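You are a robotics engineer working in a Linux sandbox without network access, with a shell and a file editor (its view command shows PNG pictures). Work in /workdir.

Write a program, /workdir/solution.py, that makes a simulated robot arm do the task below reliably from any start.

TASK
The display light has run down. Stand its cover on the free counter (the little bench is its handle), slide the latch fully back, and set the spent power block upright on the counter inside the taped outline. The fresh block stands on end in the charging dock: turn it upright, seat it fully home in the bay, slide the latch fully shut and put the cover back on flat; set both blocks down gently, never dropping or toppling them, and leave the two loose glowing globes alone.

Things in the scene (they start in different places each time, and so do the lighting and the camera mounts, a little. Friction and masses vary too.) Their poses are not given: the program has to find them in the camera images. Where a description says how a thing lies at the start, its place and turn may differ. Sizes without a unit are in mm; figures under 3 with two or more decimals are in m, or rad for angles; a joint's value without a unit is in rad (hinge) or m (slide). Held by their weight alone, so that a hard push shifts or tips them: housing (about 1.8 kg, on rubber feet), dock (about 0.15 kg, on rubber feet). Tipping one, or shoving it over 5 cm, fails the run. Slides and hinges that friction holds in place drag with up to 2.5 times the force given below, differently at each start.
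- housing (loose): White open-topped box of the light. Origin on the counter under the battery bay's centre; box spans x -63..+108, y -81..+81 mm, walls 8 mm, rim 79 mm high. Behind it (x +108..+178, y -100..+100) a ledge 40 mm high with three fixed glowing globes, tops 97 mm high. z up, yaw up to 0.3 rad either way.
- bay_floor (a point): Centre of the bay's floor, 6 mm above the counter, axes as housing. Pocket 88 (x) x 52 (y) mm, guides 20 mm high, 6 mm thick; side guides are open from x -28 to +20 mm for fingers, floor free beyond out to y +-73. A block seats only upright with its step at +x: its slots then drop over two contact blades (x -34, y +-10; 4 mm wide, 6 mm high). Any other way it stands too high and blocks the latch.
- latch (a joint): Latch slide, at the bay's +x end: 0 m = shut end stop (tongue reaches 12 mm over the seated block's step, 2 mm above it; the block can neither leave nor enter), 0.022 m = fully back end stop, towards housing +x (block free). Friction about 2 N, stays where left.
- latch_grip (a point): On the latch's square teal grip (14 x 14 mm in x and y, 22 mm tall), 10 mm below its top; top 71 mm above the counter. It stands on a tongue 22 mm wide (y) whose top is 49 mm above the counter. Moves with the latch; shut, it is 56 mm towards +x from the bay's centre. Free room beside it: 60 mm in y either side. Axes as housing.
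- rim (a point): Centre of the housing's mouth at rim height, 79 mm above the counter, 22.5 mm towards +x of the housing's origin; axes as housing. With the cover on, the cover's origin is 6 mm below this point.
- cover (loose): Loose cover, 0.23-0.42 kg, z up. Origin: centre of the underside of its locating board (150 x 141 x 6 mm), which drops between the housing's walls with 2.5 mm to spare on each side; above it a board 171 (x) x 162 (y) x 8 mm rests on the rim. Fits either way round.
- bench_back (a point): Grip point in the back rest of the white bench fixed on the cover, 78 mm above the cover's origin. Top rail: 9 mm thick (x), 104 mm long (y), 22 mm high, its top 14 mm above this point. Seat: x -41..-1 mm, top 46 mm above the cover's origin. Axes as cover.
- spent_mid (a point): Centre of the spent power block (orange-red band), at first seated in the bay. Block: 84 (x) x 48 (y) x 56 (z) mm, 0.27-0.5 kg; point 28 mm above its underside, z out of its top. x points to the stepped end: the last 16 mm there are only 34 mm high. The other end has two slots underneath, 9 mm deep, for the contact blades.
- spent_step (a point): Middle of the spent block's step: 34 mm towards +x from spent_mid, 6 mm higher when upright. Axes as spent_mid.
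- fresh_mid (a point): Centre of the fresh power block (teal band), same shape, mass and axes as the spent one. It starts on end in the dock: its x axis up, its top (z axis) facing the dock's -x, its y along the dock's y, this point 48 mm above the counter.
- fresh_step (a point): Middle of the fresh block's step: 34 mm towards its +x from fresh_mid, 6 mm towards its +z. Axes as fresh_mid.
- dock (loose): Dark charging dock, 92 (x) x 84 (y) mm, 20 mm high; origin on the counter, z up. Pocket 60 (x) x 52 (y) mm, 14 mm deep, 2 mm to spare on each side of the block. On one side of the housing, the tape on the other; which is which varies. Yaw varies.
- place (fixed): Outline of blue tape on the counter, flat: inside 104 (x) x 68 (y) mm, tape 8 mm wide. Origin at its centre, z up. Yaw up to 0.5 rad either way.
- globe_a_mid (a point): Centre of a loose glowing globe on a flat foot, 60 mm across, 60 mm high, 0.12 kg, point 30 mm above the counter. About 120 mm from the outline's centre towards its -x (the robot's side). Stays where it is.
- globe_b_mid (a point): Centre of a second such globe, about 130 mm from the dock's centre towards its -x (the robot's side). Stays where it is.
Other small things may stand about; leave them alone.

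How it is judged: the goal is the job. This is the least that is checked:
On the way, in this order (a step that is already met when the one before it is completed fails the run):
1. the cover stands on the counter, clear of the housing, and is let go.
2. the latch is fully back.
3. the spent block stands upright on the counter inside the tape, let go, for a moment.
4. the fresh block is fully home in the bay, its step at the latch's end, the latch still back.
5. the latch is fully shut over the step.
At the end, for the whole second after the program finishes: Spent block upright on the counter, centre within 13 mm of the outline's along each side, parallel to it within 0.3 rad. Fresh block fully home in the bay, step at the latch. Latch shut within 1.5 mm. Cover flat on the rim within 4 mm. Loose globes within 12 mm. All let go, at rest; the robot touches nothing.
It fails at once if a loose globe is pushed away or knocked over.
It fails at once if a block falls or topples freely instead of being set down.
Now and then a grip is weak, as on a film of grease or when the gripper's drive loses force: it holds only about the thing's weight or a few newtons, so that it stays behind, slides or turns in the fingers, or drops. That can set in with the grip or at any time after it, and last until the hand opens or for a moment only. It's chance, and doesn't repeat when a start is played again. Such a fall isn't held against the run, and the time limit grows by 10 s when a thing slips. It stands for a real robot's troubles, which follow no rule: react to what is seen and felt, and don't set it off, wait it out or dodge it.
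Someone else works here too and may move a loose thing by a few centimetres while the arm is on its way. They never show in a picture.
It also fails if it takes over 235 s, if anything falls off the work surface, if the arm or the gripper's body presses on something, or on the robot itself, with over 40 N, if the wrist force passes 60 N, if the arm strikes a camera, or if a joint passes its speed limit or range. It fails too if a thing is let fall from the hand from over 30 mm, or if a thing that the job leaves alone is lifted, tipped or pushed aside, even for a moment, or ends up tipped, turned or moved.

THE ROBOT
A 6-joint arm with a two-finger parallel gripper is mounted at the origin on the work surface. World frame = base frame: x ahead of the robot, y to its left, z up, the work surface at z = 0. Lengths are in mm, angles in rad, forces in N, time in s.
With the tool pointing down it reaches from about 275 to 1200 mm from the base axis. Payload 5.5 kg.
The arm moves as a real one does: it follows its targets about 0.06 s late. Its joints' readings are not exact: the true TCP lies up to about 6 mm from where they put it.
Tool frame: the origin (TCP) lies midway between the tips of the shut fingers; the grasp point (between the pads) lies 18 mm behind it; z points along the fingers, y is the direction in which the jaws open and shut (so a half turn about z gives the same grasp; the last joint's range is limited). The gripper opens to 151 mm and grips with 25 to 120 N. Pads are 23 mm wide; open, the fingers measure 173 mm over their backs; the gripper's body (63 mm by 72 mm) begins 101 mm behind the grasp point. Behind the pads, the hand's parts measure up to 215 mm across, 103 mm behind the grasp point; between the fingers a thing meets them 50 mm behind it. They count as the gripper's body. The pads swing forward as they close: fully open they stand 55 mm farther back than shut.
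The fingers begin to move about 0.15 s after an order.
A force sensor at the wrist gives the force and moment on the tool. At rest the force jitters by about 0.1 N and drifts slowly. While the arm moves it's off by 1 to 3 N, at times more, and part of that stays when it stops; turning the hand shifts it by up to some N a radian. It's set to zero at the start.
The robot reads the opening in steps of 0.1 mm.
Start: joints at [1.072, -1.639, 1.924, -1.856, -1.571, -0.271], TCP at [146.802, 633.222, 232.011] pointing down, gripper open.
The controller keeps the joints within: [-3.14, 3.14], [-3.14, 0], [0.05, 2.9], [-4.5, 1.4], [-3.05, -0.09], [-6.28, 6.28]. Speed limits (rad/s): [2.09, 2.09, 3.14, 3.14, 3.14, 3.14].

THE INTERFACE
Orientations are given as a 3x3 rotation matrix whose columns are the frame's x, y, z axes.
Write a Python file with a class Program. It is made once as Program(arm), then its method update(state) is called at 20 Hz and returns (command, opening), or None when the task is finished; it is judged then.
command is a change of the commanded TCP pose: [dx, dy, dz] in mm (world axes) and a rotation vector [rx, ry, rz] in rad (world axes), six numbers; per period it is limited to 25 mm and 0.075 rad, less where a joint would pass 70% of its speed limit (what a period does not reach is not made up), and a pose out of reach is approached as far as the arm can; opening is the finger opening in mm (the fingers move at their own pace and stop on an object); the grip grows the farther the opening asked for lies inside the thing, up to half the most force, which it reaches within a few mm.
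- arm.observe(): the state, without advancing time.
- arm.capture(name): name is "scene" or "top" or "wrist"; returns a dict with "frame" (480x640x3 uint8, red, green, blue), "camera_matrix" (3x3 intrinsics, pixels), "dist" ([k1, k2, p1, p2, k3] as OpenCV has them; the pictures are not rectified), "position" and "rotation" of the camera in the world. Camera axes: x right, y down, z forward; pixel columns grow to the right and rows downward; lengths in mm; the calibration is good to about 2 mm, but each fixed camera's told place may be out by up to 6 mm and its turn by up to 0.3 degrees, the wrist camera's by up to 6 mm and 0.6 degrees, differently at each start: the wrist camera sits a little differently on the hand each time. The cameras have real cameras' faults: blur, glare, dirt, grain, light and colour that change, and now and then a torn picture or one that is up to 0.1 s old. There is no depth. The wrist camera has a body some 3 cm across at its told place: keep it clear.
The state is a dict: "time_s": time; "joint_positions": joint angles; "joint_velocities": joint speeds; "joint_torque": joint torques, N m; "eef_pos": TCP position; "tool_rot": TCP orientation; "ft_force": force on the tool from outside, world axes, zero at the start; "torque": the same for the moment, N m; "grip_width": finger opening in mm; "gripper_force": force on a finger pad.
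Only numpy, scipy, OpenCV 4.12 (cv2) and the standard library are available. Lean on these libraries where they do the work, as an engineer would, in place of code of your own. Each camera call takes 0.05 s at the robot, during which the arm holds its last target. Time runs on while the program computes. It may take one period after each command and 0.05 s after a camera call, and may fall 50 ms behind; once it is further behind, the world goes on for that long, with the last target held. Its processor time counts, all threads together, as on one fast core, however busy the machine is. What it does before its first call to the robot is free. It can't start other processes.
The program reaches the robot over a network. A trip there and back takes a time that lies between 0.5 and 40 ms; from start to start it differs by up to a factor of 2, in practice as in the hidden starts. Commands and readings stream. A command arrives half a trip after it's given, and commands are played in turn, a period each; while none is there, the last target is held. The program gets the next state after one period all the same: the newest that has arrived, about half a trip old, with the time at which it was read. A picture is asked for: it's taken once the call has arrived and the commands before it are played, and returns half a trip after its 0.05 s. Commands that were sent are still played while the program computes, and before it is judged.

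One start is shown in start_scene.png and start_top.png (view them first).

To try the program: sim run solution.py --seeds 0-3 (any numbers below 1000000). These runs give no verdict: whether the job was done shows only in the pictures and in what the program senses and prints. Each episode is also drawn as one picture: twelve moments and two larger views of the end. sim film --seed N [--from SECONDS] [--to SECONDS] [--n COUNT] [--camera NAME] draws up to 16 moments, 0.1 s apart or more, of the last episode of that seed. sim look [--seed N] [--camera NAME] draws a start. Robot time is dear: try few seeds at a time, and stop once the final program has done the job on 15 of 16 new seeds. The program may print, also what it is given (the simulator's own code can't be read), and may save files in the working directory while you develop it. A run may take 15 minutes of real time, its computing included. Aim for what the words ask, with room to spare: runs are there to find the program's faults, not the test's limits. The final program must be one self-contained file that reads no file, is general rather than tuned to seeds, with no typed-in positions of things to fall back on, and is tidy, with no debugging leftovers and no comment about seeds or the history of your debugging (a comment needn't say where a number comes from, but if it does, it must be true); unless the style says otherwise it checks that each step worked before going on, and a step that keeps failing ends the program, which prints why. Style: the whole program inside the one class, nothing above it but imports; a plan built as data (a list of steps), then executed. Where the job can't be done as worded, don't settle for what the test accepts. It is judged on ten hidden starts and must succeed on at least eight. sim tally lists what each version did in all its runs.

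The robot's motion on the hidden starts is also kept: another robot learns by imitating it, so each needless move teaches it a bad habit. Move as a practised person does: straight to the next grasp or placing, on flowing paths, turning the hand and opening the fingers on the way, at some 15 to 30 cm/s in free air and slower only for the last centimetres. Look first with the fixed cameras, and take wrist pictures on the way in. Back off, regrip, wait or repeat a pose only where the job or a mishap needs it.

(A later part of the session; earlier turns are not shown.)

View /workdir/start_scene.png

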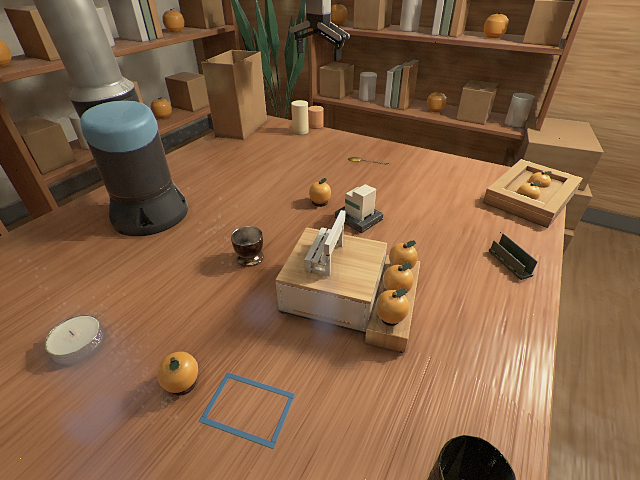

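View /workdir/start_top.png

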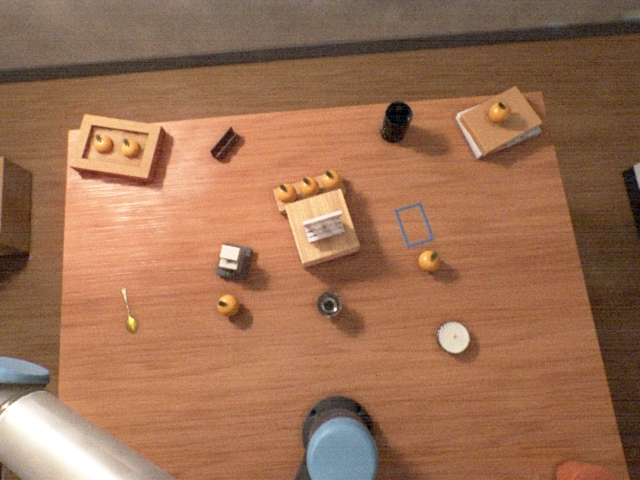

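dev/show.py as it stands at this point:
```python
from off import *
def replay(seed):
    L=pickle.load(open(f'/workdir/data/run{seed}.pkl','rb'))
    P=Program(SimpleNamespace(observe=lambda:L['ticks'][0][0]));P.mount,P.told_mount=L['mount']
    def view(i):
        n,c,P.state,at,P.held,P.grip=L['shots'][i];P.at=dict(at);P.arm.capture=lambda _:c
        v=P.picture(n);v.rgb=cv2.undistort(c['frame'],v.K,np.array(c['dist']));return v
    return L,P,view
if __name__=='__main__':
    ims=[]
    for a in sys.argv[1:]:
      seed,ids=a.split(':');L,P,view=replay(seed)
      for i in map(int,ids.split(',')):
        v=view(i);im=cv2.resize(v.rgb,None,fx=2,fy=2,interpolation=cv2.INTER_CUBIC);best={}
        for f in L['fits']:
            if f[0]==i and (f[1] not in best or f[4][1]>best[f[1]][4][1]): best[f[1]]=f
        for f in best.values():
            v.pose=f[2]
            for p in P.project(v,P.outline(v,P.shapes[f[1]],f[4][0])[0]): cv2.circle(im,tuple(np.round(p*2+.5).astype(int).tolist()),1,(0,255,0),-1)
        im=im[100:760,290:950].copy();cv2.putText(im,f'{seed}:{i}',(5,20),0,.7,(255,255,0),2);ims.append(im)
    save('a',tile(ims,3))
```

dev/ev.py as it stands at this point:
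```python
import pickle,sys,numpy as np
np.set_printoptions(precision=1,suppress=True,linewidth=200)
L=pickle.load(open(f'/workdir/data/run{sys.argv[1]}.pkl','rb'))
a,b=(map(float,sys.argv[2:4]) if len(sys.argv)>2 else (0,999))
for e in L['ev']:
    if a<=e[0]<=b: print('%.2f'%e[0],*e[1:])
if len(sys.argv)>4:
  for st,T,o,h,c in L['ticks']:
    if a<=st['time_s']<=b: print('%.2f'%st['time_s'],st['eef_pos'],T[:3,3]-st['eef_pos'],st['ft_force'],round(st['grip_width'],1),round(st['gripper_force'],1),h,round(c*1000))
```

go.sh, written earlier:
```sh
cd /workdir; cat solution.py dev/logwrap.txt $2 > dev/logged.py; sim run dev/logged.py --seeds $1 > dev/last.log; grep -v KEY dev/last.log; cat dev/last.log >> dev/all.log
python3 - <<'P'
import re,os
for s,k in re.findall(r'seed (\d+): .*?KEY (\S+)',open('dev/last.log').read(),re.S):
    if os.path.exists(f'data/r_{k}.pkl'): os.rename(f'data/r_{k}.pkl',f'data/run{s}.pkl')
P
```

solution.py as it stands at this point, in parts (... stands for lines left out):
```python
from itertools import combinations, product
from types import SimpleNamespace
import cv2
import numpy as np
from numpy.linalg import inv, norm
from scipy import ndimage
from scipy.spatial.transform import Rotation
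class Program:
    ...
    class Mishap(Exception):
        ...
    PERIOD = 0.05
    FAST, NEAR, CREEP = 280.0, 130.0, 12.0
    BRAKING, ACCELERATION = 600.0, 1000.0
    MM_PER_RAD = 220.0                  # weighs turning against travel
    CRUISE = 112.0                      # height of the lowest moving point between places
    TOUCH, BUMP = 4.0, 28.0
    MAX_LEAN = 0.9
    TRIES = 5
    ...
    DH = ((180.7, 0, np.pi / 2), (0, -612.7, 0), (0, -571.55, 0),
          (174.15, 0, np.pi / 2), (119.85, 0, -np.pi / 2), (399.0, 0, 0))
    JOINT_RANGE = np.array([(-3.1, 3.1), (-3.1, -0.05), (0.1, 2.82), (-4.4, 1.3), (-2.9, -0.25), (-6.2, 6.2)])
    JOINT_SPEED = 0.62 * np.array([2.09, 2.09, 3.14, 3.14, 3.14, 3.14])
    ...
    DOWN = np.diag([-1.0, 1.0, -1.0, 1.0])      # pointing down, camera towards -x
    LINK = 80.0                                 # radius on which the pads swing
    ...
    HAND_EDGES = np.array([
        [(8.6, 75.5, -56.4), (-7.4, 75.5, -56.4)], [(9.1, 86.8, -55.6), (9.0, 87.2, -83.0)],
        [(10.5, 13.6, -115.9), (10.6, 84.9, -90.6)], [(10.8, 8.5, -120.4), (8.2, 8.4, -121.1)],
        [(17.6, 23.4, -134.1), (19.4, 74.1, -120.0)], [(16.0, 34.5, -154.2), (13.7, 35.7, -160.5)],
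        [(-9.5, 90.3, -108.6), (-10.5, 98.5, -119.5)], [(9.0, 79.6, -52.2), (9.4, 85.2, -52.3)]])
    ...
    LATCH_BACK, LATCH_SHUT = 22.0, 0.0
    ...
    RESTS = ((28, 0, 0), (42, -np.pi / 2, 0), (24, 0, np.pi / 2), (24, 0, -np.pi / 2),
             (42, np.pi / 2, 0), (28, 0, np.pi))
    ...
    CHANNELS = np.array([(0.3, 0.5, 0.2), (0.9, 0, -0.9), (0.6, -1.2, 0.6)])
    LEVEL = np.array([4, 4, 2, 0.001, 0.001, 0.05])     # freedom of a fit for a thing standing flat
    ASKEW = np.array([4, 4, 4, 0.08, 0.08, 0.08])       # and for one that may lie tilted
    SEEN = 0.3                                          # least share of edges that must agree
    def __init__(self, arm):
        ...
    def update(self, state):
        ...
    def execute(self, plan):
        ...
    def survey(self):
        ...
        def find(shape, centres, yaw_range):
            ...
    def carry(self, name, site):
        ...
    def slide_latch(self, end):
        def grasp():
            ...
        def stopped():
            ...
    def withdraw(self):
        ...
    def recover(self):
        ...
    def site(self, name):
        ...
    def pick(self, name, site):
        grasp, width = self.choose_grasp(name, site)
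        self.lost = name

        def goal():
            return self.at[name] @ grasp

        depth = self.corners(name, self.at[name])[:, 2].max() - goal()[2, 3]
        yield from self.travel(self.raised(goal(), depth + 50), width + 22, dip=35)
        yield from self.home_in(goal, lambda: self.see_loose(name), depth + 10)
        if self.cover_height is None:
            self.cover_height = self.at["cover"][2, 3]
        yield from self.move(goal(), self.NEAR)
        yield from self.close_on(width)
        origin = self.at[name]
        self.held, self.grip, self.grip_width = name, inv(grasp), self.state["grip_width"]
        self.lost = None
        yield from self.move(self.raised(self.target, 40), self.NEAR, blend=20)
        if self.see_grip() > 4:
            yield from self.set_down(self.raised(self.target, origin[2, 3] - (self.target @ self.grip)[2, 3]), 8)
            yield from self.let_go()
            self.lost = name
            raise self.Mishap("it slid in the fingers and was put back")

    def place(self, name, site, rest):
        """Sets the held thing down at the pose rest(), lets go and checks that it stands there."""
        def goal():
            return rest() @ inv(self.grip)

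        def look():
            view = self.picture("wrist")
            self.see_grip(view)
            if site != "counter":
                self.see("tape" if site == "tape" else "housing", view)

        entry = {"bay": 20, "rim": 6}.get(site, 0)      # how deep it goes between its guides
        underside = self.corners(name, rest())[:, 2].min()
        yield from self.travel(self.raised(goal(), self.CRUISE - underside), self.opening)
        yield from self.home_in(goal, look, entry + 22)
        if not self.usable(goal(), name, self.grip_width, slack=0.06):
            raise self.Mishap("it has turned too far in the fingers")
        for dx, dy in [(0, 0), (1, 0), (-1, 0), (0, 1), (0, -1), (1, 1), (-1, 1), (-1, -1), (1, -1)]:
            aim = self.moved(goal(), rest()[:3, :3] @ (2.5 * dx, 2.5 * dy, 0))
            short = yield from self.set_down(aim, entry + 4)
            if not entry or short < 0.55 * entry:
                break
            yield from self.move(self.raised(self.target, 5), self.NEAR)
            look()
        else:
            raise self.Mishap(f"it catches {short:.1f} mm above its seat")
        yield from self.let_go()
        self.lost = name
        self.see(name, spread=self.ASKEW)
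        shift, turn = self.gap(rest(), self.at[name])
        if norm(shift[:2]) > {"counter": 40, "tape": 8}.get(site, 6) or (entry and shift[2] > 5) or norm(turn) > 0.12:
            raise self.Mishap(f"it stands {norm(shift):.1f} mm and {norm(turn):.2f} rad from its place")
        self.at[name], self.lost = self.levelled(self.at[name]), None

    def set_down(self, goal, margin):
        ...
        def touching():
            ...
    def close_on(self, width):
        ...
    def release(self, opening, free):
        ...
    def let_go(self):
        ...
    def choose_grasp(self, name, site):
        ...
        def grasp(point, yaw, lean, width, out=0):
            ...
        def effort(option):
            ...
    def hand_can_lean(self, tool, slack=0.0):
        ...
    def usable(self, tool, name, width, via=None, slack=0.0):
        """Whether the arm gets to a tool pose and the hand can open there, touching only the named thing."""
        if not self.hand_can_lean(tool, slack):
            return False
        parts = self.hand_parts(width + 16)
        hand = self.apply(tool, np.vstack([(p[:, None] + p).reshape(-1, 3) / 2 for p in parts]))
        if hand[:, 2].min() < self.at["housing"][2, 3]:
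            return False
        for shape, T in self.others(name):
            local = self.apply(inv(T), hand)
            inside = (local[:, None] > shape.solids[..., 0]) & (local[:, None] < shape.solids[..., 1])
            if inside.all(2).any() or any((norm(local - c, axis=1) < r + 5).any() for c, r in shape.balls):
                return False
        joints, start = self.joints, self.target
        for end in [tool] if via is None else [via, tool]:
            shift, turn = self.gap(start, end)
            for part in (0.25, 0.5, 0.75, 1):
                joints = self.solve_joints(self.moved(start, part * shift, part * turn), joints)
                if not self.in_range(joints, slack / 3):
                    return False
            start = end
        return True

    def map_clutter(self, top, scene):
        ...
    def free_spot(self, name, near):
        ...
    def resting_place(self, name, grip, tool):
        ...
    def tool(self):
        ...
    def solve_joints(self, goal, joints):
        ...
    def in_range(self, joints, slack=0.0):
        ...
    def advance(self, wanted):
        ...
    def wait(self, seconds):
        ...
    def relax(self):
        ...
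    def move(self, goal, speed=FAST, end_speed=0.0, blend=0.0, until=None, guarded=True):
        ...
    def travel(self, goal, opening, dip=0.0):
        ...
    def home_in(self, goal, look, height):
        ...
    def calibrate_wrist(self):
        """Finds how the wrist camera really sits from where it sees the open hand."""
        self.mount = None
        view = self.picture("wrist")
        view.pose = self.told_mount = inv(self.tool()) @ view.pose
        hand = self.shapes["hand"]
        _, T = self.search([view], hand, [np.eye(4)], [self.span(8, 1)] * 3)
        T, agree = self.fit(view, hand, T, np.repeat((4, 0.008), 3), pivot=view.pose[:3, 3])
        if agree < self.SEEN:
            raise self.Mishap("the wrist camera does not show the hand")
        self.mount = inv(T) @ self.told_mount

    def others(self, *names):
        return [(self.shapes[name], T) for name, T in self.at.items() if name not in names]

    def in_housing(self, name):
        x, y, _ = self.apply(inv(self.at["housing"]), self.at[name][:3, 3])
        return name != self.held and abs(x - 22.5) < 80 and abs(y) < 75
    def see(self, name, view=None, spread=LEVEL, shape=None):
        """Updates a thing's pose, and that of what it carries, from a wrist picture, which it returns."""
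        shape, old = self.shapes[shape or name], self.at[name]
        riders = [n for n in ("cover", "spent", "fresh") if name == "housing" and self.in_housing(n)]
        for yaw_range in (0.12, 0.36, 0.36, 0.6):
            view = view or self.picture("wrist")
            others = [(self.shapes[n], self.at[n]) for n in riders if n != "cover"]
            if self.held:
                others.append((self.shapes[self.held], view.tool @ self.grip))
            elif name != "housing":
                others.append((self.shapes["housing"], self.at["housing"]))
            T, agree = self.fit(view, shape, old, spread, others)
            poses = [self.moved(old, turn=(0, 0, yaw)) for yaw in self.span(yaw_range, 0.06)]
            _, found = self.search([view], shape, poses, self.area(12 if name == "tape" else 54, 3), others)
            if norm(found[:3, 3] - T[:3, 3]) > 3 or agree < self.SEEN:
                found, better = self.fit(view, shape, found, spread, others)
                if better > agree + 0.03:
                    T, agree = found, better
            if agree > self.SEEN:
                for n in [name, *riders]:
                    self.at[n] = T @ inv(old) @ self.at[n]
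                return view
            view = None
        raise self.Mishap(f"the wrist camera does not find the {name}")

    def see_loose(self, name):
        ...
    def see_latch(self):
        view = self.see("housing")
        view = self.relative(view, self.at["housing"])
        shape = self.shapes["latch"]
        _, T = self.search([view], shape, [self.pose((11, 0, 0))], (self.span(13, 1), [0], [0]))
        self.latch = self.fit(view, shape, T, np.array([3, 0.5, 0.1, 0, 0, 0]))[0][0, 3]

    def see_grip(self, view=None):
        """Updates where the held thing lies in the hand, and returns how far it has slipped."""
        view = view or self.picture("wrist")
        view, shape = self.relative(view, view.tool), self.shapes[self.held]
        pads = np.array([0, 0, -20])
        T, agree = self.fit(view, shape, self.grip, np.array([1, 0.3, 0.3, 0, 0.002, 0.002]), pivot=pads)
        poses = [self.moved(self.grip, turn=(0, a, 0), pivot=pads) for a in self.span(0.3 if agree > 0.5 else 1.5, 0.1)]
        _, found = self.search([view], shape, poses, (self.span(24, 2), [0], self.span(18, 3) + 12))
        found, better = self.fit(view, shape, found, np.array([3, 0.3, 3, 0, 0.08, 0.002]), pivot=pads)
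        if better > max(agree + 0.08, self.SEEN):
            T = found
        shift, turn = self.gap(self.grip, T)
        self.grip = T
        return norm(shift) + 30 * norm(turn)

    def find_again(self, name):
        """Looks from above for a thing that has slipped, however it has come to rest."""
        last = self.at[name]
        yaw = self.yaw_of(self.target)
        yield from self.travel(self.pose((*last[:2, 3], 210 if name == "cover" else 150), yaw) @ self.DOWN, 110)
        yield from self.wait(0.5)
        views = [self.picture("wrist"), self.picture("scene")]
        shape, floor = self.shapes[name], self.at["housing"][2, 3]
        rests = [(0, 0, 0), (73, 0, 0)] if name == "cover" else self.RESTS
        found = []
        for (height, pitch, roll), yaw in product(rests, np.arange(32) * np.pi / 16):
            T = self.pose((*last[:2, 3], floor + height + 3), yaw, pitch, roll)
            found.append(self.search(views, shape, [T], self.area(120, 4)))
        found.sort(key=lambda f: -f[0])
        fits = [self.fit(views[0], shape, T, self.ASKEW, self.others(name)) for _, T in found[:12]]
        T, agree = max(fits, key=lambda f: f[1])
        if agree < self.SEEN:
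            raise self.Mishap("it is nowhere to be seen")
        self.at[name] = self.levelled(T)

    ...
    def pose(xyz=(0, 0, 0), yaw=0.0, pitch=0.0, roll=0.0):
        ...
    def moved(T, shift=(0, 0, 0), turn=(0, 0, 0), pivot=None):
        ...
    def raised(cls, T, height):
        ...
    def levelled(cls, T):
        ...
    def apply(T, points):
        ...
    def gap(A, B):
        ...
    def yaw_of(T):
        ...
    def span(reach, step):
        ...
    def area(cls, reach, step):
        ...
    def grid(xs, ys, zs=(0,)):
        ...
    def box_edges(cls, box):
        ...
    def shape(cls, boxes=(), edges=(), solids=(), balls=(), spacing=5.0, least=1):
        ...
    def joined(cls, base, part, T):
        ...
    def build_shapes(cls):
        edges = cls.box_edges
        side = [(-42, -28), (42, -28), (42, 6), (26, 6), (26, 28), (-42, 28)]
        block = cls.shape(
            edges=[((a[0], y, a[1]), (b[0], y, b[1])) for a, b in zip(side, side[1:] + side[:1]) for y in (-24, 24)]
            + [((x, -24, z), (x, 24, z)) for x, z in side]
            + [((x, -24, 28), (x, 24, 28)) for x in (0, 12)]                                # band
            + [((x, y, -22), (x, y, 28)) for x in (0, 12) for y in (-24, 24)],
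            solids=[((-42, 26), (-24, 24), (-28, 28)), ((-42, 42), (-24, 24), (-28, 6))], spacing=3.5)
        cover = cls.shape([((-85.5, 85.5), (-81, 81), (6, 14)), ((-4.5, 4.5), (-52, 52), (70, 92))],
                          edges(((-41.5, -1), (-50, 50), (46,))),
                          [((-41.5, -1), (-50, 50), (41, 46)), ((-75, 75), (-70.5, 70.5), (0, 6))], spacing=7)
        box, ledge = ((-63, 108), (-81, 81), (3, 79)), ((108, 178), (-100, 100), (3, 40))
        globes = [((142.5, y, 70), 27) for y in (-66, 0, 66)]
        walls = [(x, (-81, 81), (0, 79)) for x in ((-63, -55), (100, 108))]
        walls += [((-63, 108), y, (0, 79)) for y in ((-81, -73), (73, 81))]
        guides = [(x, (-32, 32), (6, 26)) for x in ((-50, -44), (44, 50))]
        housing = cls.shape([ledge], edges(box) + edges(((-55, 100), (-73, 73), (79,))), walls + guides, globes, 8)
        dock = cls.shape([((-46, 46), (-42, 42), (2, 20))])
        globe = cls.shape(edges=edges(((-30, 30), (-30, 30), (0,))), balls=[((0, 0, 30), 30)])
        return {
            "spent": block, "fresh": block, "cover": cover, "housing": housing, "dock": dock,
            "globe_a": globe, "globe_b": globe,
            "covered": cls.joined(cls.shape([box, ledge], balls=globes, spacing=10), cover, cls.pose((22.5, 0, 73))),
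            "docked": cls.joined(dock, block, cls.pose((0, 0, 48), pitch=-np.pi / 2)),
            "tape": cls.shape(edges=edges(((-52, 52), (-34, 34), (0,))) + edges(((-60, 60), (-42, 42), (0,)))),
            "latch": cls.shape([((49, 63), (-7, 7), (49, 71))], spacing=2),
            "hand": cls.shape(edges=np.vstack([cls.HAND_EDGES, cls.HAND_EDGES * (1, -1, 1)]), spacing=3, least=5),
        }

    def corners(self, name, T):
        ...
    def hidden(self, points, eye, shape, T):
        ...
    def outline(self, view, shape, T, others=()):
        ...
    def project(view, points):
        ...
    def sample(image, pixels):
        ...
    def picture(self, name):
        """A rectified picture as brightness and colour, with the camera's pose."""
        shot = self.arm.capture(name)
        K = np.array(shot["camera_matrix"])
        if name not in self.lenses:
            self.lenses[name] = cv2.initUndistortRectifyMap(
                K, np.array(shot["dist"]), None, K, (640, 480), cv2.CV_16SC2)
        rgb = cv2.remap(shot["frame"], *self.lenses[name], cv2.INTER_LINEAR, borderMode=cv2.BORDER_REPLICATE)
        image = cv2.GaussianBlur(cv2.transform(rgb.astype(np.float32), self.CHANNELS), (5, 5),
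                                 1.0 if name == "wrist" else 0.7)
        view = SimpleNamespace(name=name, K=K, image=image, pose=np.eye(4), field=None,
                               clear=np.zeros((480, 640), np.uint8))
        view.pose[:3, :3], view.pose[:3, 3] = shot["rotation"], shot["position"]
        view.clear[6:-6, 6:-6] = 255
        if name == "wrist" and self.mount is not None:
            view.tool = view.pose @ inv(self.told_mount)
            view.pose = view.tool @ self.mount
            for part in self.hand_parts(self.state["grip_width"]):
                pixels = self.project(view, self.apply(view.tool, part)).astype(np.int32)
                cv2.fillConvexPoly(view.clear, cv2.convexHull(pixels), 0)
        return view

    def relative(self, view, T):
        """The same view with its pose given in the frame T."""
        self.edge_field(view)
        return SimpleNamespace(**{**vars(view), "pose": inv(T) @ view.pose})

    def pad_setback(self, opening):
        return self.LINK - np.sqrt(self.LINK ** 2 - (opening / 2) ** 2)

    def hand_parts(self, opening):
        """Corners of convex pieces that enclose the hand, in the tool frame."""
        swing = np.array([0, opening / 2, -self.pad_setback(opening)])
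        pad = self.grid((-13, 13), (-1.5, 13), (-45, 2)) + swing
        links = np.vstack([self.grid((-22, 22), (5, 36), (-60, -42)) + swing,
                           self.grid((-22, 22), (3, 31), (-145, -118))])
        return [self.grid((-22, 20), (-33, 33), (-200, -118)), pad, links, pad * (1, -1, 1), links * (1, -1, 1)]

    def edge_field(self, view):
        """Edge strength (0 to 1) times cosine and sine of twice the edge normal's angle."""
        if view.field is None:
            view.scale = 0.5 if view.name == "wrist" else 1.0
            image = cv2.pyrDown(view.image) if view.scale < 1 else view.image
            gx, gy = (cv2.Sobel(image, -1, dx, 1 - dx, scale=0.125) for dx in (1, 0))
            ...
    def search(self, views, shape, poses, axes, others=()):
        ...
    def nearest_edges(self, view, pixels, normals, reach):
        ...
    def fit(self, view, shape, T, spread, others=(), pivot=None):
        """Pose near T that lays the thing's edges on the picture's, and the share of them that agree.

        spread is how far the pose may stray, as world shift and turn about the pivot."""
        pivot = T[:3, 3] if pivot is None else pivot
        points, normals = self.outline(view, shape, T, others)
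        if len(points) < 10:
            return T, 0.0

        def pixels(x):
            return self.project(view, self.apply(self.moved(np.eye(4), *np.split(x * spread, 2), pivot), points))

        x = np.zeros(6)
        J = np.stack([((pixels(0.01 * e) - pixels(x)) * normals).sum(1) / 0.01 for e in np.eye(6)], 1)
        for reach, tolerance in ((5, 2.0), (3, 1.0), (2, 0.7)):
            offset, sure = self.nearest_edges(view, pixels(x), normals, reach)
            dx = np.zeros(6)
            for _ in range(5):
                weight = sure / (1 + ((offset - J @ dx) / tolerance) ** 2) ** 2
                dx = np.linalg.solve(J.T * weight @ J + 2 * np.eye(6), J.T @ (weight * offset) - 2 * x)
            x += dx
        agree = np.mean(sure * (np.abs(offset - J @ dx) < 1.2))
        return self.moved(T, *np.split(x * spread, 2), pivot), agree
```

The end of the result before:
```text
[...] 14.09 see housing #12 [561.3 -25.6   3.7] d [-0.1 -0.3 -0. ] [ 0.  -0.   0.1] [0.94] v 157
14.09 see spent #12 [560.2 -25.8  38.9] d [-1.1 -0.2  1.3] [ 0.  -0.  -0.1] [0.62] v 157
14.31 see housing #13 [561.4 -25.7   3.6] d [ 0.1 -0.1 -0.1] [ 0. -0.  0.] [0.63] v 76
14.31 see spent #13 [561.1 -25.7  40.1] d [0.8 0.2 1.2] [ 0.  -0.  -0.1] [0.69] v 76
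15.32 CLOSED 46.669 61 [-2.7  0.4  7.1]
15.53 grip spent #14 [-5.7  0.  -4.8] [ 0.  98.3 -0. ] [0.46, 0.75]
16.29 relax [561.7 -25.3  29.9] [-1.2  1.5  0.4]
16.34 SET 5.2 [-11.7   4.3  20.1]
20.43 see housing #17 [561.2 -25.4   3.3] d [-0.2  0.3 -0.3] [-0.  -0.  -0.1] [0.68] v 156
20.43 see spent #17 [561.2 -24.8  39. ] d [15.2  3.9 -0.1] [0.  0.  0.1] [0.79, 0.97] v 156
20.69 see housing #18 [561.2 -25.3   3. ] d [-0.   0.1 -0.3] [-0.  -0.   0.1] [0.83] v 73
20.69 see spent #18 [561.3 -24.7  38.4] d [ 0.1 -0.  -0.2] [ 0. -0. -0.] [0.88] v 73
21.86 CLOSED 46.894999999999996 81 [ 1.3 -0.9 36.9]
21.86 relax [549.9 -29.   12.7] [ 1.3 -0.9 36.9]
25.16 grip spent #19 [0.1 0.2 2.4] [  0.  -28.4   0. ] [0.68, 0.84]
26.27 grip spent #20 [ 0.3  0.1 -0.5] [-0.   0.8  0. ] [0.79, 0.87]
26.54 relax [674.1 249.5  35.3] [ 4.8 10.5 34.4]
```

```bash
cd /workdir/dev; python3 show.py 1:11,13,14,17,19,20; python3 ev.py 1 14.3 16.5 t; python3 ev.py 1 26.2 38 t | awk 'NR<25||NR%8==0'
```

View /workdir/pics/a.png

View /workdir/pics/film_20_1.png

```text
14.31 see housing #13 [561.4 -25.7   3.6] d [ 0.1 -0.1 -0.1] [ 0. -0.  0.] [0.63] v 76
14.31 see spent #13 [561.1 -25.7  40.1] d [0.8 0.2 1.2] [ 0.  -0.  -0.1] [0.69] v 76
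15.32 CLOSED 46.669 61 [-2.7  0.4  7.1]
15.53 grip spent #14 [-5.7  0.  -4.8] [ 0.  98.3 -0. ] [0.46, 0.75]
16.29 relax [561.7 -25.3  29.9] [-1.2  1.5  0.4]
16.34 SET 5.2 [-11.7   4.3  20.1]
14.31 [569.  -23.5  79.9] [-7.3 -1.9 -5.3] [-0.7  0.5 -0.2] 69.9 0.0 None 23
14.43 [563.4 -24.8  77.5] [-2.5 -0.8 -8.4] [0.9 1.2 1.4] 69.9 0.0 None 0
14.47 [562.6 -25.4  75.5] [ -1.5  -0.2 -12.9] [-0.7  1.6  2. ] 69.9 0.0 None 0
14.53 [561.6 -25.7  70.9] [ -0.3   0.1 -14.8] [-1.1  1.4  1.3] 69.9 0.0 None 0
14.57 [561.4 -25.7  64.9] [  0.1   0.2 -15.2] [-0.7  1.8  0.4] 69.9 0.0 None 0
14.62 [561.4 -25.6  58.3] [  0.3   0.1 -15.1] [0.3 1.5 0.4] 69.9 0.0 None 0
14.68 [561.5 -25.5  51.7] [  0.3   0.1 -14.2] [ 0.9  1.1 -0.1] 69.9 0.0 None 0
14.72 [561.6 -25.5  45.2] [  0.3   0.1 -12. ] [-0.2  0.7 -0.2] 69.9 0.0 None 1
14.78 [561.8 -25.4  39.3] [ 0.3  0.  -8.8] [ 0.9  0.8 -1.5] 69.9 0.0 None 0
14.82 [561.7 -25.4  34.5] [ 0.4 -0.  -5.1] [ 0.4  0.5 -1. ] 69.9 0.0 None 0
14.88 [561.7 -25.3  31.3] [ 0.4 -0.1 -1.9] [ 0.3  0.7 -0.9] 69.9 0.0 None 0
14.93 [561.7 -25.3  29.5] [ 0.4 -0.1 -0.1] [-0.3  0.7 -0.9] 69.9 0.0 None 0
14.97 [561.8 -25.3  29.1] [ 0.3 -0.1  0.3] [-0.   0.8  0. ] 69.9 0.0 None 1
15.03 [561.9 -25.3  29.2] [ 0.2 -0.1  0.2] [0.  0.4 0.1] 69.9 0.0 None 0
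15.07 [562.  -25.4  29.3] [ 0.1 -0.   0.1] [ 0.1  0.9 -0. ] 65.0 0.0 None 0
15.12 [562.1 -25.4  29.4] [ 0. -0.  0.] [-0.1  0.6  0.2] 57.1 0.0 None 1
15.18 [562.1 -25.4  29.4] [0. 0. 0.] [-0.1  0.7  0.1] 49.0 0.0 None 0
15.22 [562.3 -25.6  29.7] [-0.3  0.2 -0.3] [-3.5  0.8  7.6] 46.7 60.7 None 0
15.28 [562.3 -25.6  29.7] [-0.3  0.2 -0.3] [-3.1  0.6  7.1] 46.7 60.7 None 0
15.32 [562.3 -25.6  29.7] [-0.2  0.2  2.2] [-2.7  0.4  7.1] 46.7 60.7 spent 0
15.38 [562.2 -25.5  29.9] [-0.2  0.1  7. ] [ 2.3 -0.9 -3.8] 46.6 62.1 spent 0
15.43 [561.7 -25.3  31.2] [ 0.4 -0.1 12.2] [-0.   0.2 -6.2] 46.6 62.3 spent 1
15.47 [561.3 -25.1  34.9] [ 0.8 -0.3 15. ] [-0.2  0.3 -5.7] 46.6 62.3 spent 0
15.53 [561.3 -25.1  40.8] [ 0.8 -0.3 13.1] [-0.7  1.6 -4.5] 46.6 62.2 spent 18
15.64 [562.3 -25.5  50.4] [-0.3  0.1  5. ] [ 0.2  0.3 -5.8] 46.6 62.2 spent 0
15.69 [561.7 -25.3  52.4] [ 0.4 -0.1  2. ] [-0.6  1.4 -4.4] 46.6 62.2 spent 0
15.74 [561.9 -25.3  54.5] [ 0.2 -0.1 -3.6] [-0.2  1.6 -2.2] 46.6 62.2 spent 0
15.79 [562.2 -25.4  54.5] [-0.1  0.  -9.6] [ 0.2  1.2 -1.6] 46.6 62.2 spent 0
15.84 [562.3 -25.5  51.9] [ -0.3   0.1 -12.4] [-0.2  0.5 -1.6] 46.6 62.2 spent 0
15.89 [562.3 -25.5  46.9] [ -0.2   0.1 -11.4] [ 0.2  0.8 -4.2] 46.6 62.2 spent 1
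15.94 [562.  -25.3  41.2] [ 0.1 -0.1 -8.2] [ 1.   0.2 -5. ] 46.6 62.3 spent 0
15.99 [561.6 -25.2  36.5] [ 0.5 -0.2 -4.1] [-0.2  0.3 -5.6] 46.6 62.3 spent 1
16.04 [561.4 -25.2  33.4] [ 0.7 -0.2 -1.6] [-0.3  0.6 -6.4] 46.6 62.3 spent 0
16.09 [561.3 -25.1  32. ] [ 0.7 -0.3 -0.8] [-0.4  0.4 -4.8] 46.6 62.2 spent 1
16.14 [561.5 -25.2  31.4] [ 0.6 -0.2 -0.8] [-0.1  0.6 -4.1] 46.6 62.2 spent 0
16.19 [561.6 -25.2  30.9] [ 0.4 -0.2 -0.9] [ 0.   0.6 -3.8] 46.6 62.2 spent 0
16.24 [561.7 -25.3  30.4] [ 0.4 -0.1 -1. ] [-0.1  1.2 -3.6] 46.6 62.2 spent 0
16.29 [561.7 -25.3  29.9] [0. 0. 0.] [-1.2  1.5  0.4] 46.6 62.7 spent 0
16.34 [561.8 -25.3  29.7] [-0.1  0.1  0.2] [-11.7   4.3  20.1] 46.6 65.0 None 1
16.39 [561.7 -25.2  29.8] [ 0. -0.  0.] [-1.6  1.5  1.3] 46.6 62.9 None 0
16.44 [561.7 -25.2  29.8] [ 0. -0.  0.] [ 0.4  0.8 -1.2] 46.6 62.6 None 1
16.49 [561.7 -25.2  29.8] [ 0.1 -0.   0. ] [-0.2  1.  -0.2] 46.6 62.6 None 0
26.27 grip spent #20 [ 0.3  0.1 -0.5] [-0.   0.8  0. ] [0.79, 0.87]
26.54 relax [674.1 249.5  35.3] [ 4.8 10.5 34.4]
26.23 [674.2 249.7  59.7] [ 0.6 -0.1 -8.8] [ 1.1  0.2 -5.6] 46.7 63.1 spent 1
26.27 [674.1 249.7  54.4] [ 0.5 -0.2 -9.3] [ 1.1 -0.3 -5.5] 46.7 63.1 spent 14
26.39 [674.1 249.7  48.9] [ 0.4 -0.3 -9.8] [-1.1 -0.3 -1.1] 46.7 63.0 spent 0
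26.44 [674.8 249.8  45.8] [ -0.4  -0.6 -11.2] [ 0.6  0.6 -1.6] 46.7 63.0 spent 0
26.49 [674.6 249.7  40.5] [-0.4 -0.5 -8.7] [ 0.2  0.6 -5.3] 46.7 63.1 spent 0
26.54 [674.1 249.5  35.3] [0. 0. 0.] [ 4.8 10.5 34.4] 46.8 68.1 spent 0
26.59 [674.5 249.4  34.2] [-0.4  0.   1.1] [-6.6  7.5 51.3] 46.8 68.1 spent 1
```

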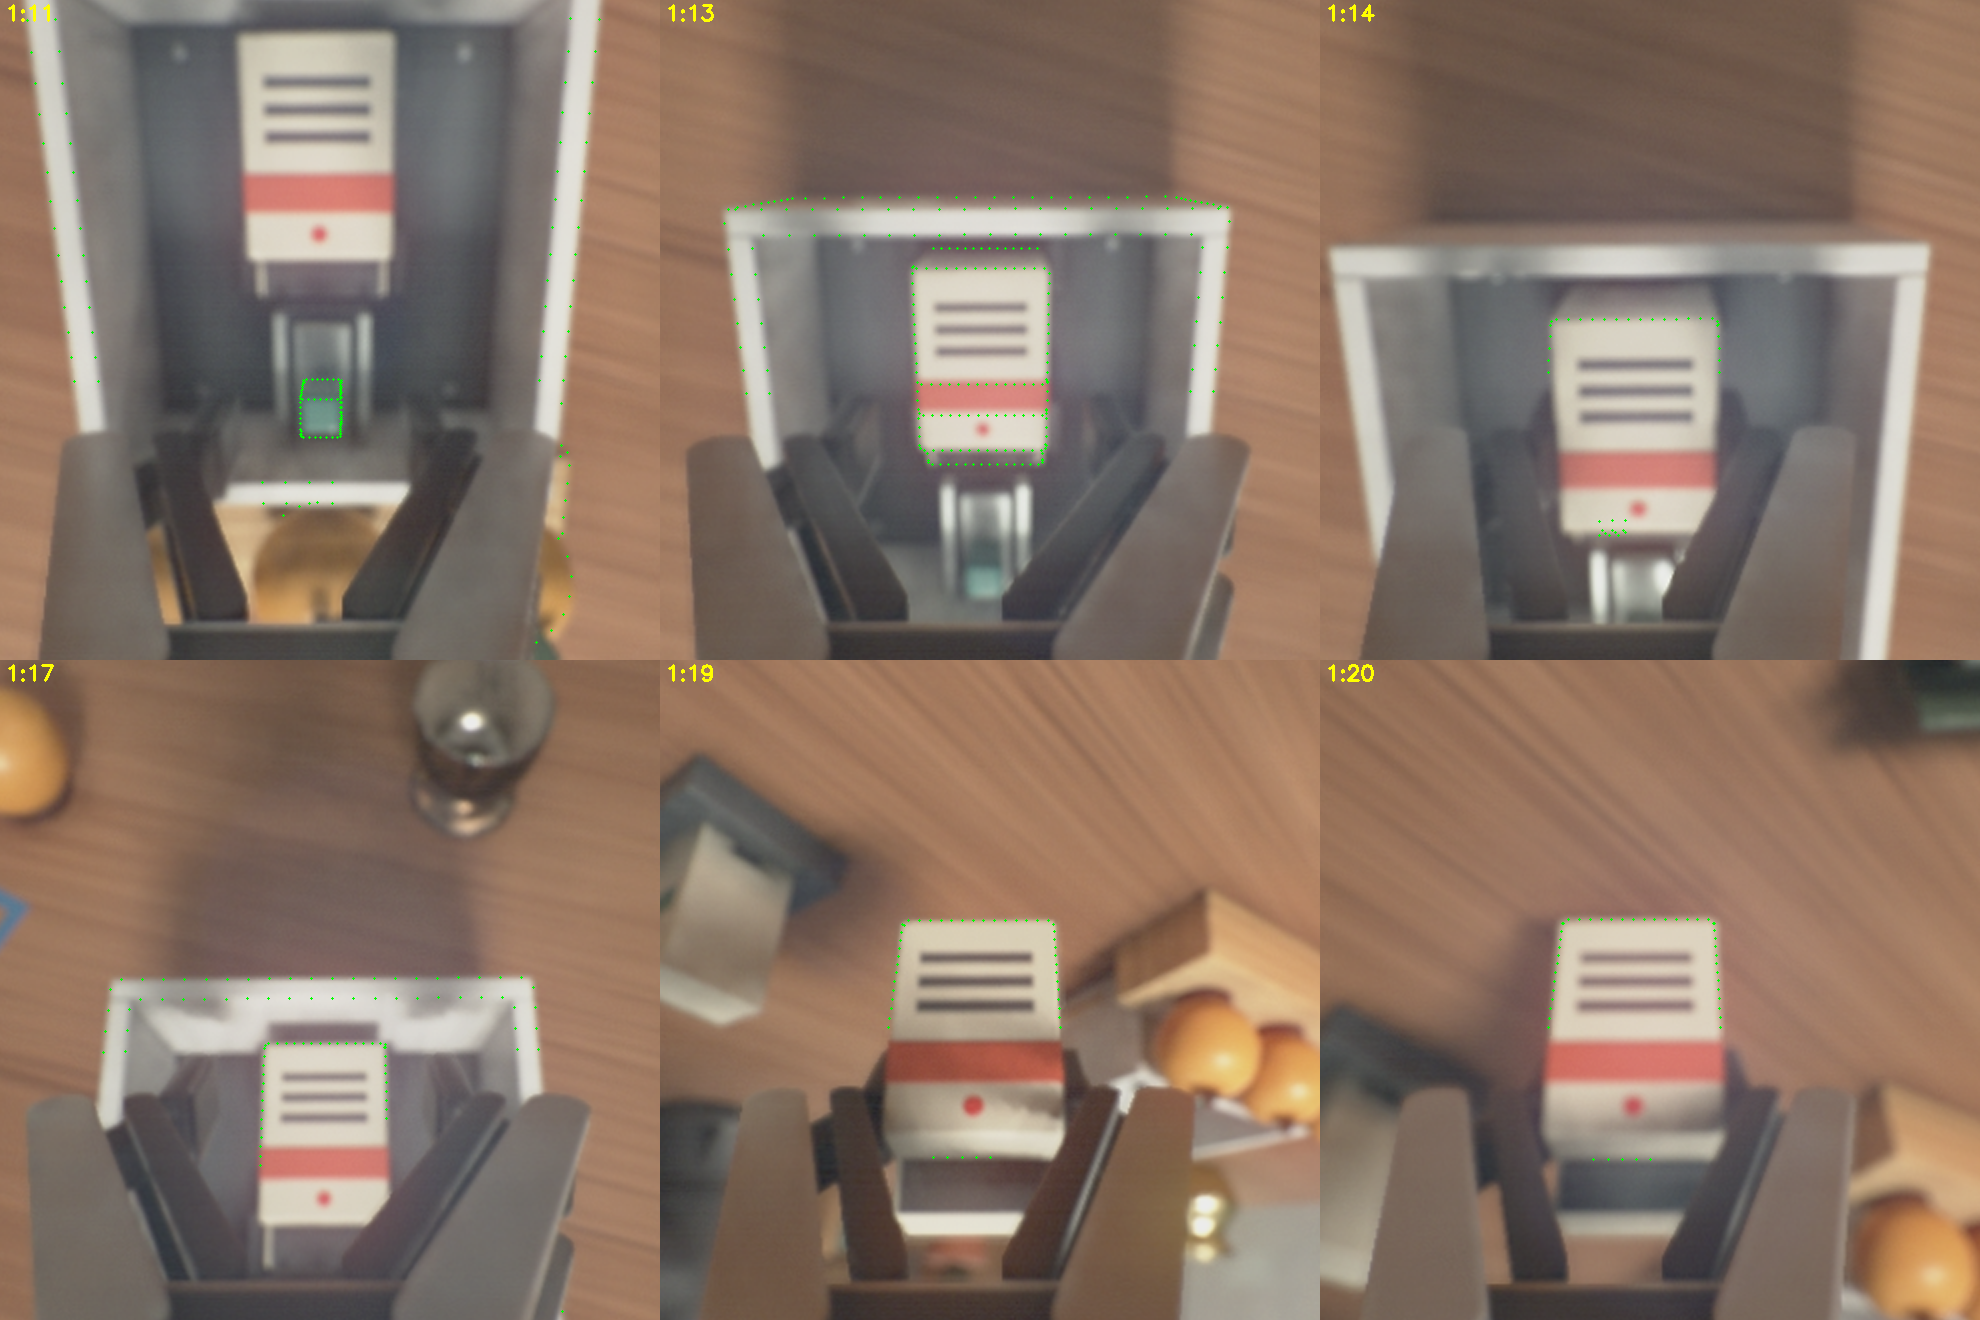

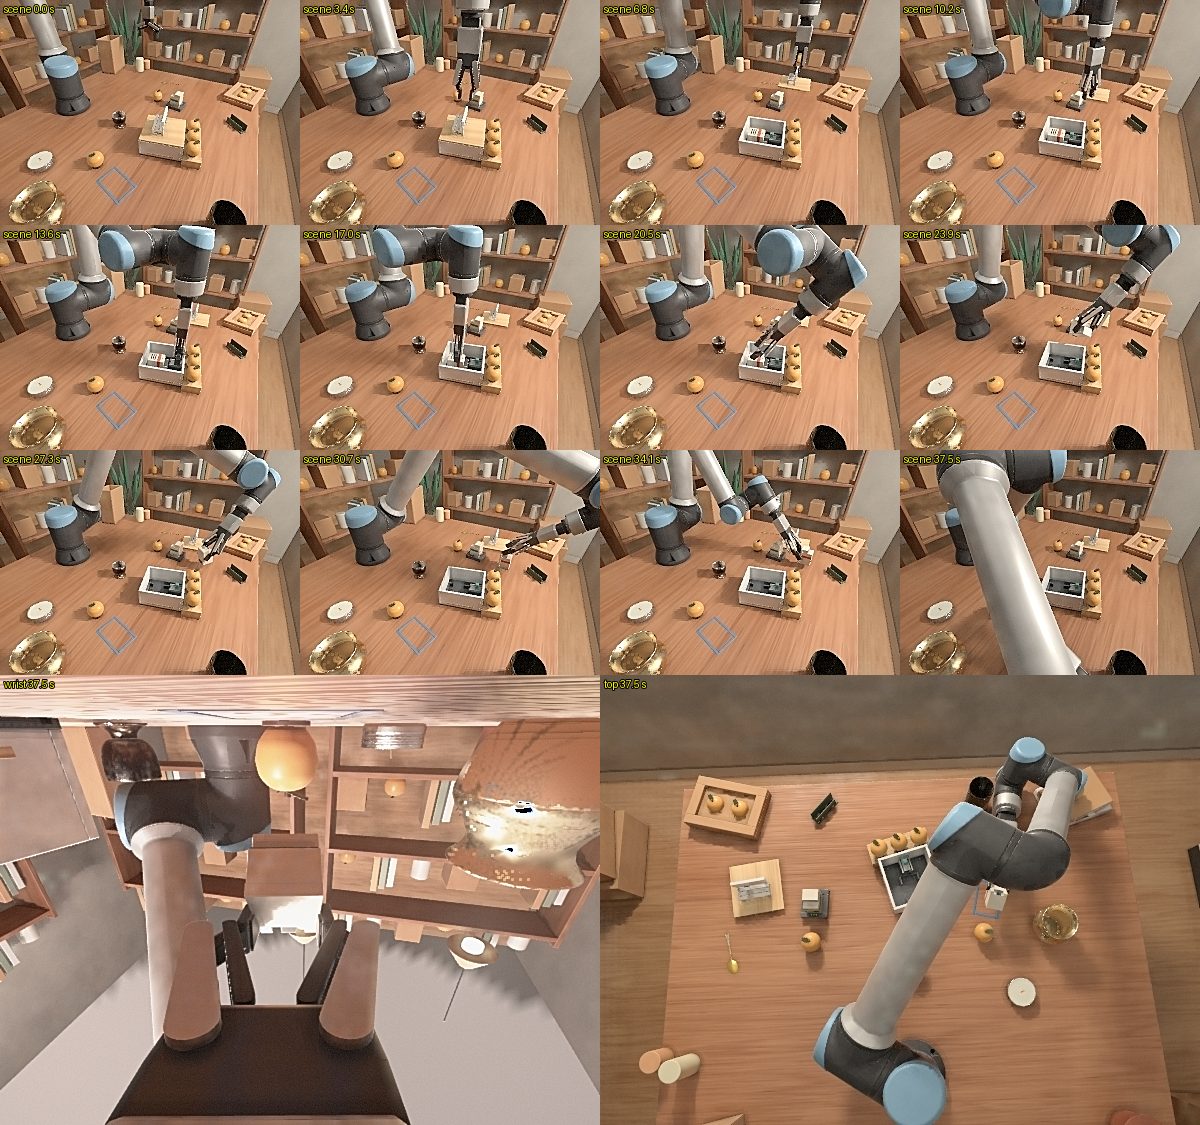

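```bash
cd /workdir/dev; cat > ed.py <<'E'
class Ed:
    def __enter__(s): s.t=open('/workdir/solution.py').read();return s
    def __call__(s,a,b):
        assert s.t.count(a)==1,(s.t.count(a),a);s.t=s.t.replace(a,b)
    def fn(s,name,new):
        import re
        m=re.search(r'    def %s\(.*?(?=\n    (def |@|# ---))'%name,s.t+'\n    def ',re.S);s.t=s.t[:m.start()]+new.lstrip('\n')+s.t[m.end():]
    def __exit__(s,e,*a):
        if e is None: open('/workdir/solution.py','w').write(s.t)
E
python3 - <<'E'
from ed import Ed
with Ed() as e:
    e('''            + [((x, -24, 28), (x, 24, 28)) for x in (0, 12)]                                # band
            + [((x, y, -22), (x, y, 28)) for x in (0, 12) for y in (-24, 24)],
''','''            + band + vents,
''')
    e('''        block = cls.shape(
''','''        band = [((x, -24, 28), (x, 24, 28)) for x in (-0.5, 10.5)]
        band += [((x, y, -19), (x, y, 28)) for x in (-0.5, 10.5) for y in (-24, 24)]
        vents = [((x + dx, -15, 28), (x + dx, 15, 28)) for x in (-28, -20, -12) for dx in (-1.6, 1.6)]
        block = cls.shape(
''')
    e.fn('hand_parts','''
    def hand_parts(self, opening):
        """Corners of convex pieces that enclose the hand, in the tool frame; the fingertips first."""
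        swing = np.array([0, opening / 2, self.LINK - self.pad_setback(opening)])
        tip = self.grid((-12, 12), (0, 12), (-125, -80)) + swing
        pivots = self.grid((-13, 13), (5, 22), (-128, -114)), self.grid((-22, 22), (12, 33), (-150, -132))
        half = [tip] + [np.vstack([pivot, pivot + swing]) for pivot in pivots]
        return [part * (1, y, 1) for part in half for y in (-1, 1)] + [self.grid((-19, 19), (-37, 37), (-200, -124))]
''')
    e('self.hand_parts(self.state["grip_width"]):','self.hand_parts(self.state["grip_width"])[2:]:')
    e('''"""Pose near T that lays the thing's edges on the picture's, and the share of them that agree.

        spread is how far the pose may stray, as world shift and turn about the pivot."""''','''"""Lays the thing's edges on the picture's, straying from T by about spread (shift, turn).

        Returns the pose, the share of edge samples that agree, and the support they lend it."""''')
    e("            return T, 0.0\n","            return SimpleNamespace(pose=T, agree=0.0, support=-np.inf)\n")
    e("        return self.moved(T, *np.split(x * spread, 2), pivot), agree","""        return SimpleNamespace(pose=self.moved(T, *np.split(x * spread, 2), pivot), agree=agree,
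                               support=(agree - 0.2) * np.sqrt(len(points)))""")
    e('''        T, agree = self.fit(view, hand, T, np.repeat((4, 0.008), 3), pivot=view.pose[:3, 3])
        if agree < self.SEEN:''','''        fit = self.fit(view, hand, T, np.repeat((4, 0.008), 3), pivot=view.pose[:3, 3])
        if fit.agree < 0.55:''')
    e("self.mount = inv(T) @","self.mount = inv(fit.pose) @")
    e('''            T, agree = self.fit(view, shape, old, spread, others)
''','''            fit = self.fit(view, shape, old, spread, others)
''')
    e('''            if norm(found[:3, 3] - T[:3, 3]) > 3 or agree < self.SEEN:
                found, better = self.fit(view, shape, found, spread, others)
                if better > agree + 0.03:
                    T, agree = found, better
            if agree > self.SEEN:
                for n in [name, *riders]:
                    self.at[n] = T @''','''            if norm(found[:3, 3] - fit.pose[:3, 3]) > 3 or fit.agree < 0.6:
                fit = self.better(fit, self.fit(view, shape, found, spread, others))
            if fit.agree > self.SEEN:
                for n in [name, *riders]:
                    self.at[n] = fit.pose @''')
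    e("0.1, 0, 0, 0]))[0][0, 3]","0.1, 0, 0, 0])).pose[0, 3]")
    e('''    def others(self''','''    def better(self, expected, rival):
        """The fit from the expected pose, unless its rival is clearly better."""
        return rival if rival.agree > self.SEEN and rival.support > expected.support + 0.5 else expected

    def others(self''')
    e.fn('see_grip','''
    def see_grip(self, view=None):
        """Updates where the held thing lies in the hand, and returns how far it has slipped."""
        view = view or self.picture("wrist")
        view, shape = self.relative(view, view.tool), self.shapes[self.held]
        pads = np.array([0, 0, -20])
        fit = self.fit(view, shape, self.grip, np.array([1, 0.3, 0.1, 0, 0.001, 0.002]), pivot=pads)
        turns = self.span(0.3 if fit.agree > 0.6 else 1.5, 0.1)
        poses = [self.moved(self.grip, turn=(0, a, 0), pivot=pads) for a in turns]
        _, found = self.search([view], shape, poses, (self.span(24, 1.5), [0], self.span(18, 3) + 9))
        fit = self.better(fit, self.fit(view, shape, found, np.array([3, 0.3, 3, 0, 0.08, 0.002]), pivot=pads))
        shift, turn = self.gap(self.grip, fit.pose)
        self.grip = fit.pose
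        return norm(shift) + 30 * norm(turn)
''')
    e('''        T, agree = max(fits, key=lambda f: f[1])
        if agree < self.SEEN:''','''        fit = self.better(self.fit(views[0], shape, last, self.ASKEW, self.others(name)),
                          max(fits, key=lambda f: f.support))
        if fit.agree < self.SEEN:''')
    e("self.at[name] = self.levelled(T)","self.at[name] = self.levelled(fit.pose)")
    e('''            self.see_grip(view)
''','''            if self.see_grip(view) > 3 and not self.usable(goal(), name, self.grip_width, slack=0.03):
                raise self.Mishap("it has turned too far in the fingers")
''')
    e('''        if not self.usable(goal(), name, self.grip_width, slack=0.06):
            raise self.Mishap("it has turned too far in the fingers")
        for dx''','''        for dx''')
E
sed -i 's/float(f\[4\]\[1\])/float(f[4].agree)/g; s/\[-1\]\[4\]\[1\]/[-1][4].agree/' logwrap.txt; sed -i 's/\[4\]\[1\]/[4].support/g; s/\[4\]\[0\]/[4].pose/' show.py
python3 - <<'E'
from show import *
L,P,view=replay(1)
of=P.fit
def fit(*a,**k):
    r=of(*a,**k);print('   ',round(r.agree,2),round(r.support,1),r.pose[:3,3],r.pose[2,:3]);return r
P.fit=fit
for i in (5,14,19,20):
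    v=view(i);print(i,P.see_grip(v),inv(P.grip)[:3,3],inv(P.grip)[:3,2])
def fa(i,name):
    vs={'wrist':view(i),'scene':view(i+1)};P.picture=lambda n:vs[n];P.travel=P.wait=lambda *a:iter(());t=time.time();list(P.find_again(name));print(P.at[name],time.time()-t)
fa(15,'spent')
E
```

```text
    0.87 7.9 [-0.13  0.48 61.88] [ 0.  0. -1.]
    0.86 7.9 [-0.2   0.5  63.39] [ 0.  0. -1.]
5 0.5105176203619938 [-0.48  0.13 61.88] [ 0.  0. -1.]
    0.65 5.6 [  1.59  -0.04 -10.68] [-0.  0. -1.]
    0.78 7.4 [ 2.23  0.04 -7.43] [ 0.05 -0.   -1.  ]
14 4.922430385462151 [ 2.59 -0.04 -7.31] [ 0.05 -0.   -1.  ]
    0.63 3.0 [  6.68  -0.01 -29.45] [-0.64 -0.    0.76]
    0.82 5.0 [  7.86   0.24 -26.02] [-0.83 -0.    0.55]
19 11.960328741631546 [-17.31   0.24  20.95] [-0.83 -0.    0.55]
    0.67 3.8 [  8.28   0.32 -27.06] [-0.83 -0.    0.55]
    0.77 4.6 [  8.18   0.33 -27.04] [-0.83 -0.    0.56]
20 0.6243441633226887 [-17.71   0.32  22.01] [-0.83 -0.    0.56]
    0.72 7.3 [556.97 -24.96  35.3 ] [-0.12  0.02  0.99]
    0.82 5.5 [546.02 -28.28  38.07] [-0.01 -0.03 -1.  ]
    0.88 9.4 [561.96 -26.29  38.37] [ 0.03 -0.03  1.  ]
    0.9 5.6 [546.24 -29.06  39.39] [ 0.03 -0.   -1.  ]
    0.81 5.2 [546.02 -28.36  38.1 ] [ 0.01  0.03 -1.  ]
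    0.76 5.0 [554.63 -26.79  34.88] [ 0.06 -0.01 -1.  ]
    0.48 3.0 [515.16  17.5   48.18] [-1.    0.04 -0.06]
    0.36 1.5 [534.63 -15.17  34.65] [ 0.   -0.06 -1.  ]
    0.34 1.8 [524.65  19.78  48.64] [ 1.   -0.05 -0.07]
    0.28 0.8 [547.8  -28.29  30.36] [-0.01  1.    0.01]
    0.81 5.9 [556.51 -26.8   48.5 ] [ 1.    0.06 -0.04]
    0.55 4.5 [543.5  -29.82  39.02] [-0.06 -0.    1.  ]
    0.58 5.3 [567.42 -22.7   43.28] [-0.78  0.02  0.62]
[[  0.97  -0.25  -0.   561.96]
 [  0.25   0.97   0.   -26.29]
 [  0.    -0.     1.    38.37]
 [  0.     0.     0.     1.  ]] 0.7310581207275391
```

```bash
cd /workdir/dev; sed -i 's/if self.see_grip() > 4:/if self.see_grip() > 6:/' ../solution.py; sh go.sh 1; python3 ev.py 1 13 99
```

```text
seed 1: ran (44.54 s, 3.72 s of it while the program computed)
  peaks (forces smoothed over 0.04 s; joint_speed as a share of its limit): {'wrist_N': 36.1, 'joint_speed': 0.45}
  printed:
    18.0 s, set the spent block inside the tape: it slid in the fingers and was put back
    24.2 s, set the spent block inside the tape: it slid in the fingers and was put back
    30.2 s, set the spent block inside the tape: it slid in the fingers and was put back
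    35.7 s, set the spent block inside the tape: it slid in the fingers and was put back
    43.1 s, set the spent block inside the tape: it slid in the fingers and was put back
    Giving up: could not set the spent block inside the tape in 5 tries.
seed 1 drawn, picture: /workdir/pics/film_21_1.png
1 run
13.37 relax [638.7  -4.4  58.5] [-12.1   0.5  13.3]
13.87 see housing #12 [561.5 -25.4   3.7] d [ 0.   0.1 -0.2] [ 0. -0.  0.] [0.82] v 97
13.87 latch 23.7 0.53
14.33 see housing #13 [561.3 -25.6   3.7] d [-0.2 -0.3 -0. ] [0. 0. 0.] [0.96] v 158
14.33 see spent #13 [560.9 -25.6  40.4] d [-0.4  0.   2.7] [ 0.  -0.  -0.2] [0.84] v 158
14.55 see housing #14 [561.4 -25.7   3.6] d [ 0.1 -0.1 -0.1] [ 0. -0.  0.] [0.67] v 72
14.55 see spent #14 [560.7 -25.8  40.9] d [-0.3 -0.1  0.5] [ 0.  -0.  -0.2] [0.88] v 72
15.57 CLOSED 46.669 61 [-2.8  0.4  7.3]
15.77 grip spent #15 [-0.7  0.   5.8] [ 0.   2.3 -0. ] [0.7, 0.85]
17.38 relax [561.4 -25.4  30.4] [-15.7   5.4  27.2]
17.43 SET -5.6 [-20.3   6.6  35.4]
20.84 see housing #18 [561.9 -25.7   3.7] d [0.5 0.  0.1] [ 0.  -0.  -0.3] [0.81] v 159
20.84 see spent #18 [560.1 -25.2  41.2] d [-1.1 -0.9  1. ] [ 0.  -0.  -0.5] [0.92] v 159
21.06 see housing #19 [561.8 -25.7   3.6] d [-0.1 -0.1 -0.1] [ 0.  -0.   0.2] [0.83] v 84
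21.06 see spent #19 [560.1 -25.4  41.2] d [ 0.1 -0.1  0.1] [ 0.  -0.  -0.4] [0.91] v 84
22.07 CLOSED 46.556 61 [-3.   0.4  7.4]
22.27 grip spent #20 [-8.9 -0.  -0.5] [ -0.  103.9   0. ] [0.54, 0.77]
23.39 relax [560.7 -25.   30.7] [-10.8   3.6  18.7]
23.44 SET 0.8 [-16.5   5.4  28.7]
26.83 see housing #23 [561.7 -25.7   3.7] d [-0.1  0.   0.1] [ 0. -0. -0.] [0.73] v 135
26.83 see spent #23 [559.6 -24.9  40.9] d [-1.2  0.7  1.2] [ 0. -0.  1.] [0.91] v 135
27.05 see housing #24 [561.8 -25.7   3.7] d [ 0.1 -0.   0. ] [ 0.  -0.   0.1] [0.8] v 63
27.05 see spent #24 [559.5 -25.   41.1] d [-0.1 -0.1  0.2] [ 0.  -0.  -0.1] [0.9] v 63
28.07 CLOSED 46.556 61 [-3.   0.7  8. ]
28.27 grip spent #25 [-9.  -0.  -0.5] [ -0.  103.9   0. ] [0.56, 0.77]
29.38 relax [560.2 -24.6  30.7] [-12.    4.1  20.9]
29.43 SET 0.8 [-17.2   5.8  30.1]
33.01 see housing #28 [561.7 -25.6   3.8] d [-0.1  0.1  0. ] [ 0. -0.  0.] [0.71] v 140
33.01 see spent #28 [559.2 -24.3  40.2] d [-1.  -1.7  2.2] [ 0.  -0.  -0.9] [0.92] v 140
33.23 see housing #29 [561.8 -25.7   3.7] d [ 0.2 -0.1 -0. ] [ 0.  -0.  -0.2] [0.83] v 63
33.23 see spent #29 [559.  -24.5  40.9] d [-0.3 -0.1  0.7] [ 0. -0. -0.] [0.9] v 63
34.24 CLOSED 46.669 60 [-3.2  0.4  7.9]
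34.44 grip spent #30 [-6.9 -0.   7.9] [ -0.  106.5   0. ] [0.27, 0.75]
34.91 relax [560.1 -24.3  45.8] [-0.1  1.2  4.1]
34.96 SET 7.7 [0.1 1.  3.7]
39.01 see housing #33 [561.2 -25.4   3.3] d [-0.6  0.3 -0.5] [ 0. -0. -0.] [0.72] v 143
39.01 see spent #33 [557.6 -24.8  47.7] d [ 3.   0.3 -0.4] [0. 0. 5.] [0.46, 0.51] v 143
39.23 see housing #34 [561.1 -25.3   3.1] d [-0.1  0.1 -0.1] [ 0.  -0.   0.1] [0.71] v 83
39.23 see spent #34 [555.5 -25.4  46.9] d [-2.1 -0.6 -0.6] [0.  0.  2.1] [0.43, 0.41] v 83
40.39 CLOSED 46.894999999999996 61 [2.3 0.3 6.6]
40.59 grip spent #35 [-15.9   0.   25.4] [-0.  20.9  0. ] [0.27, 0.72]
42.41 relax [552.5 -26.3  51.2] [-0.7  0.7  1.6]
42.46 SET -9.8 [ 3.8 -3.5 -6.8]
```

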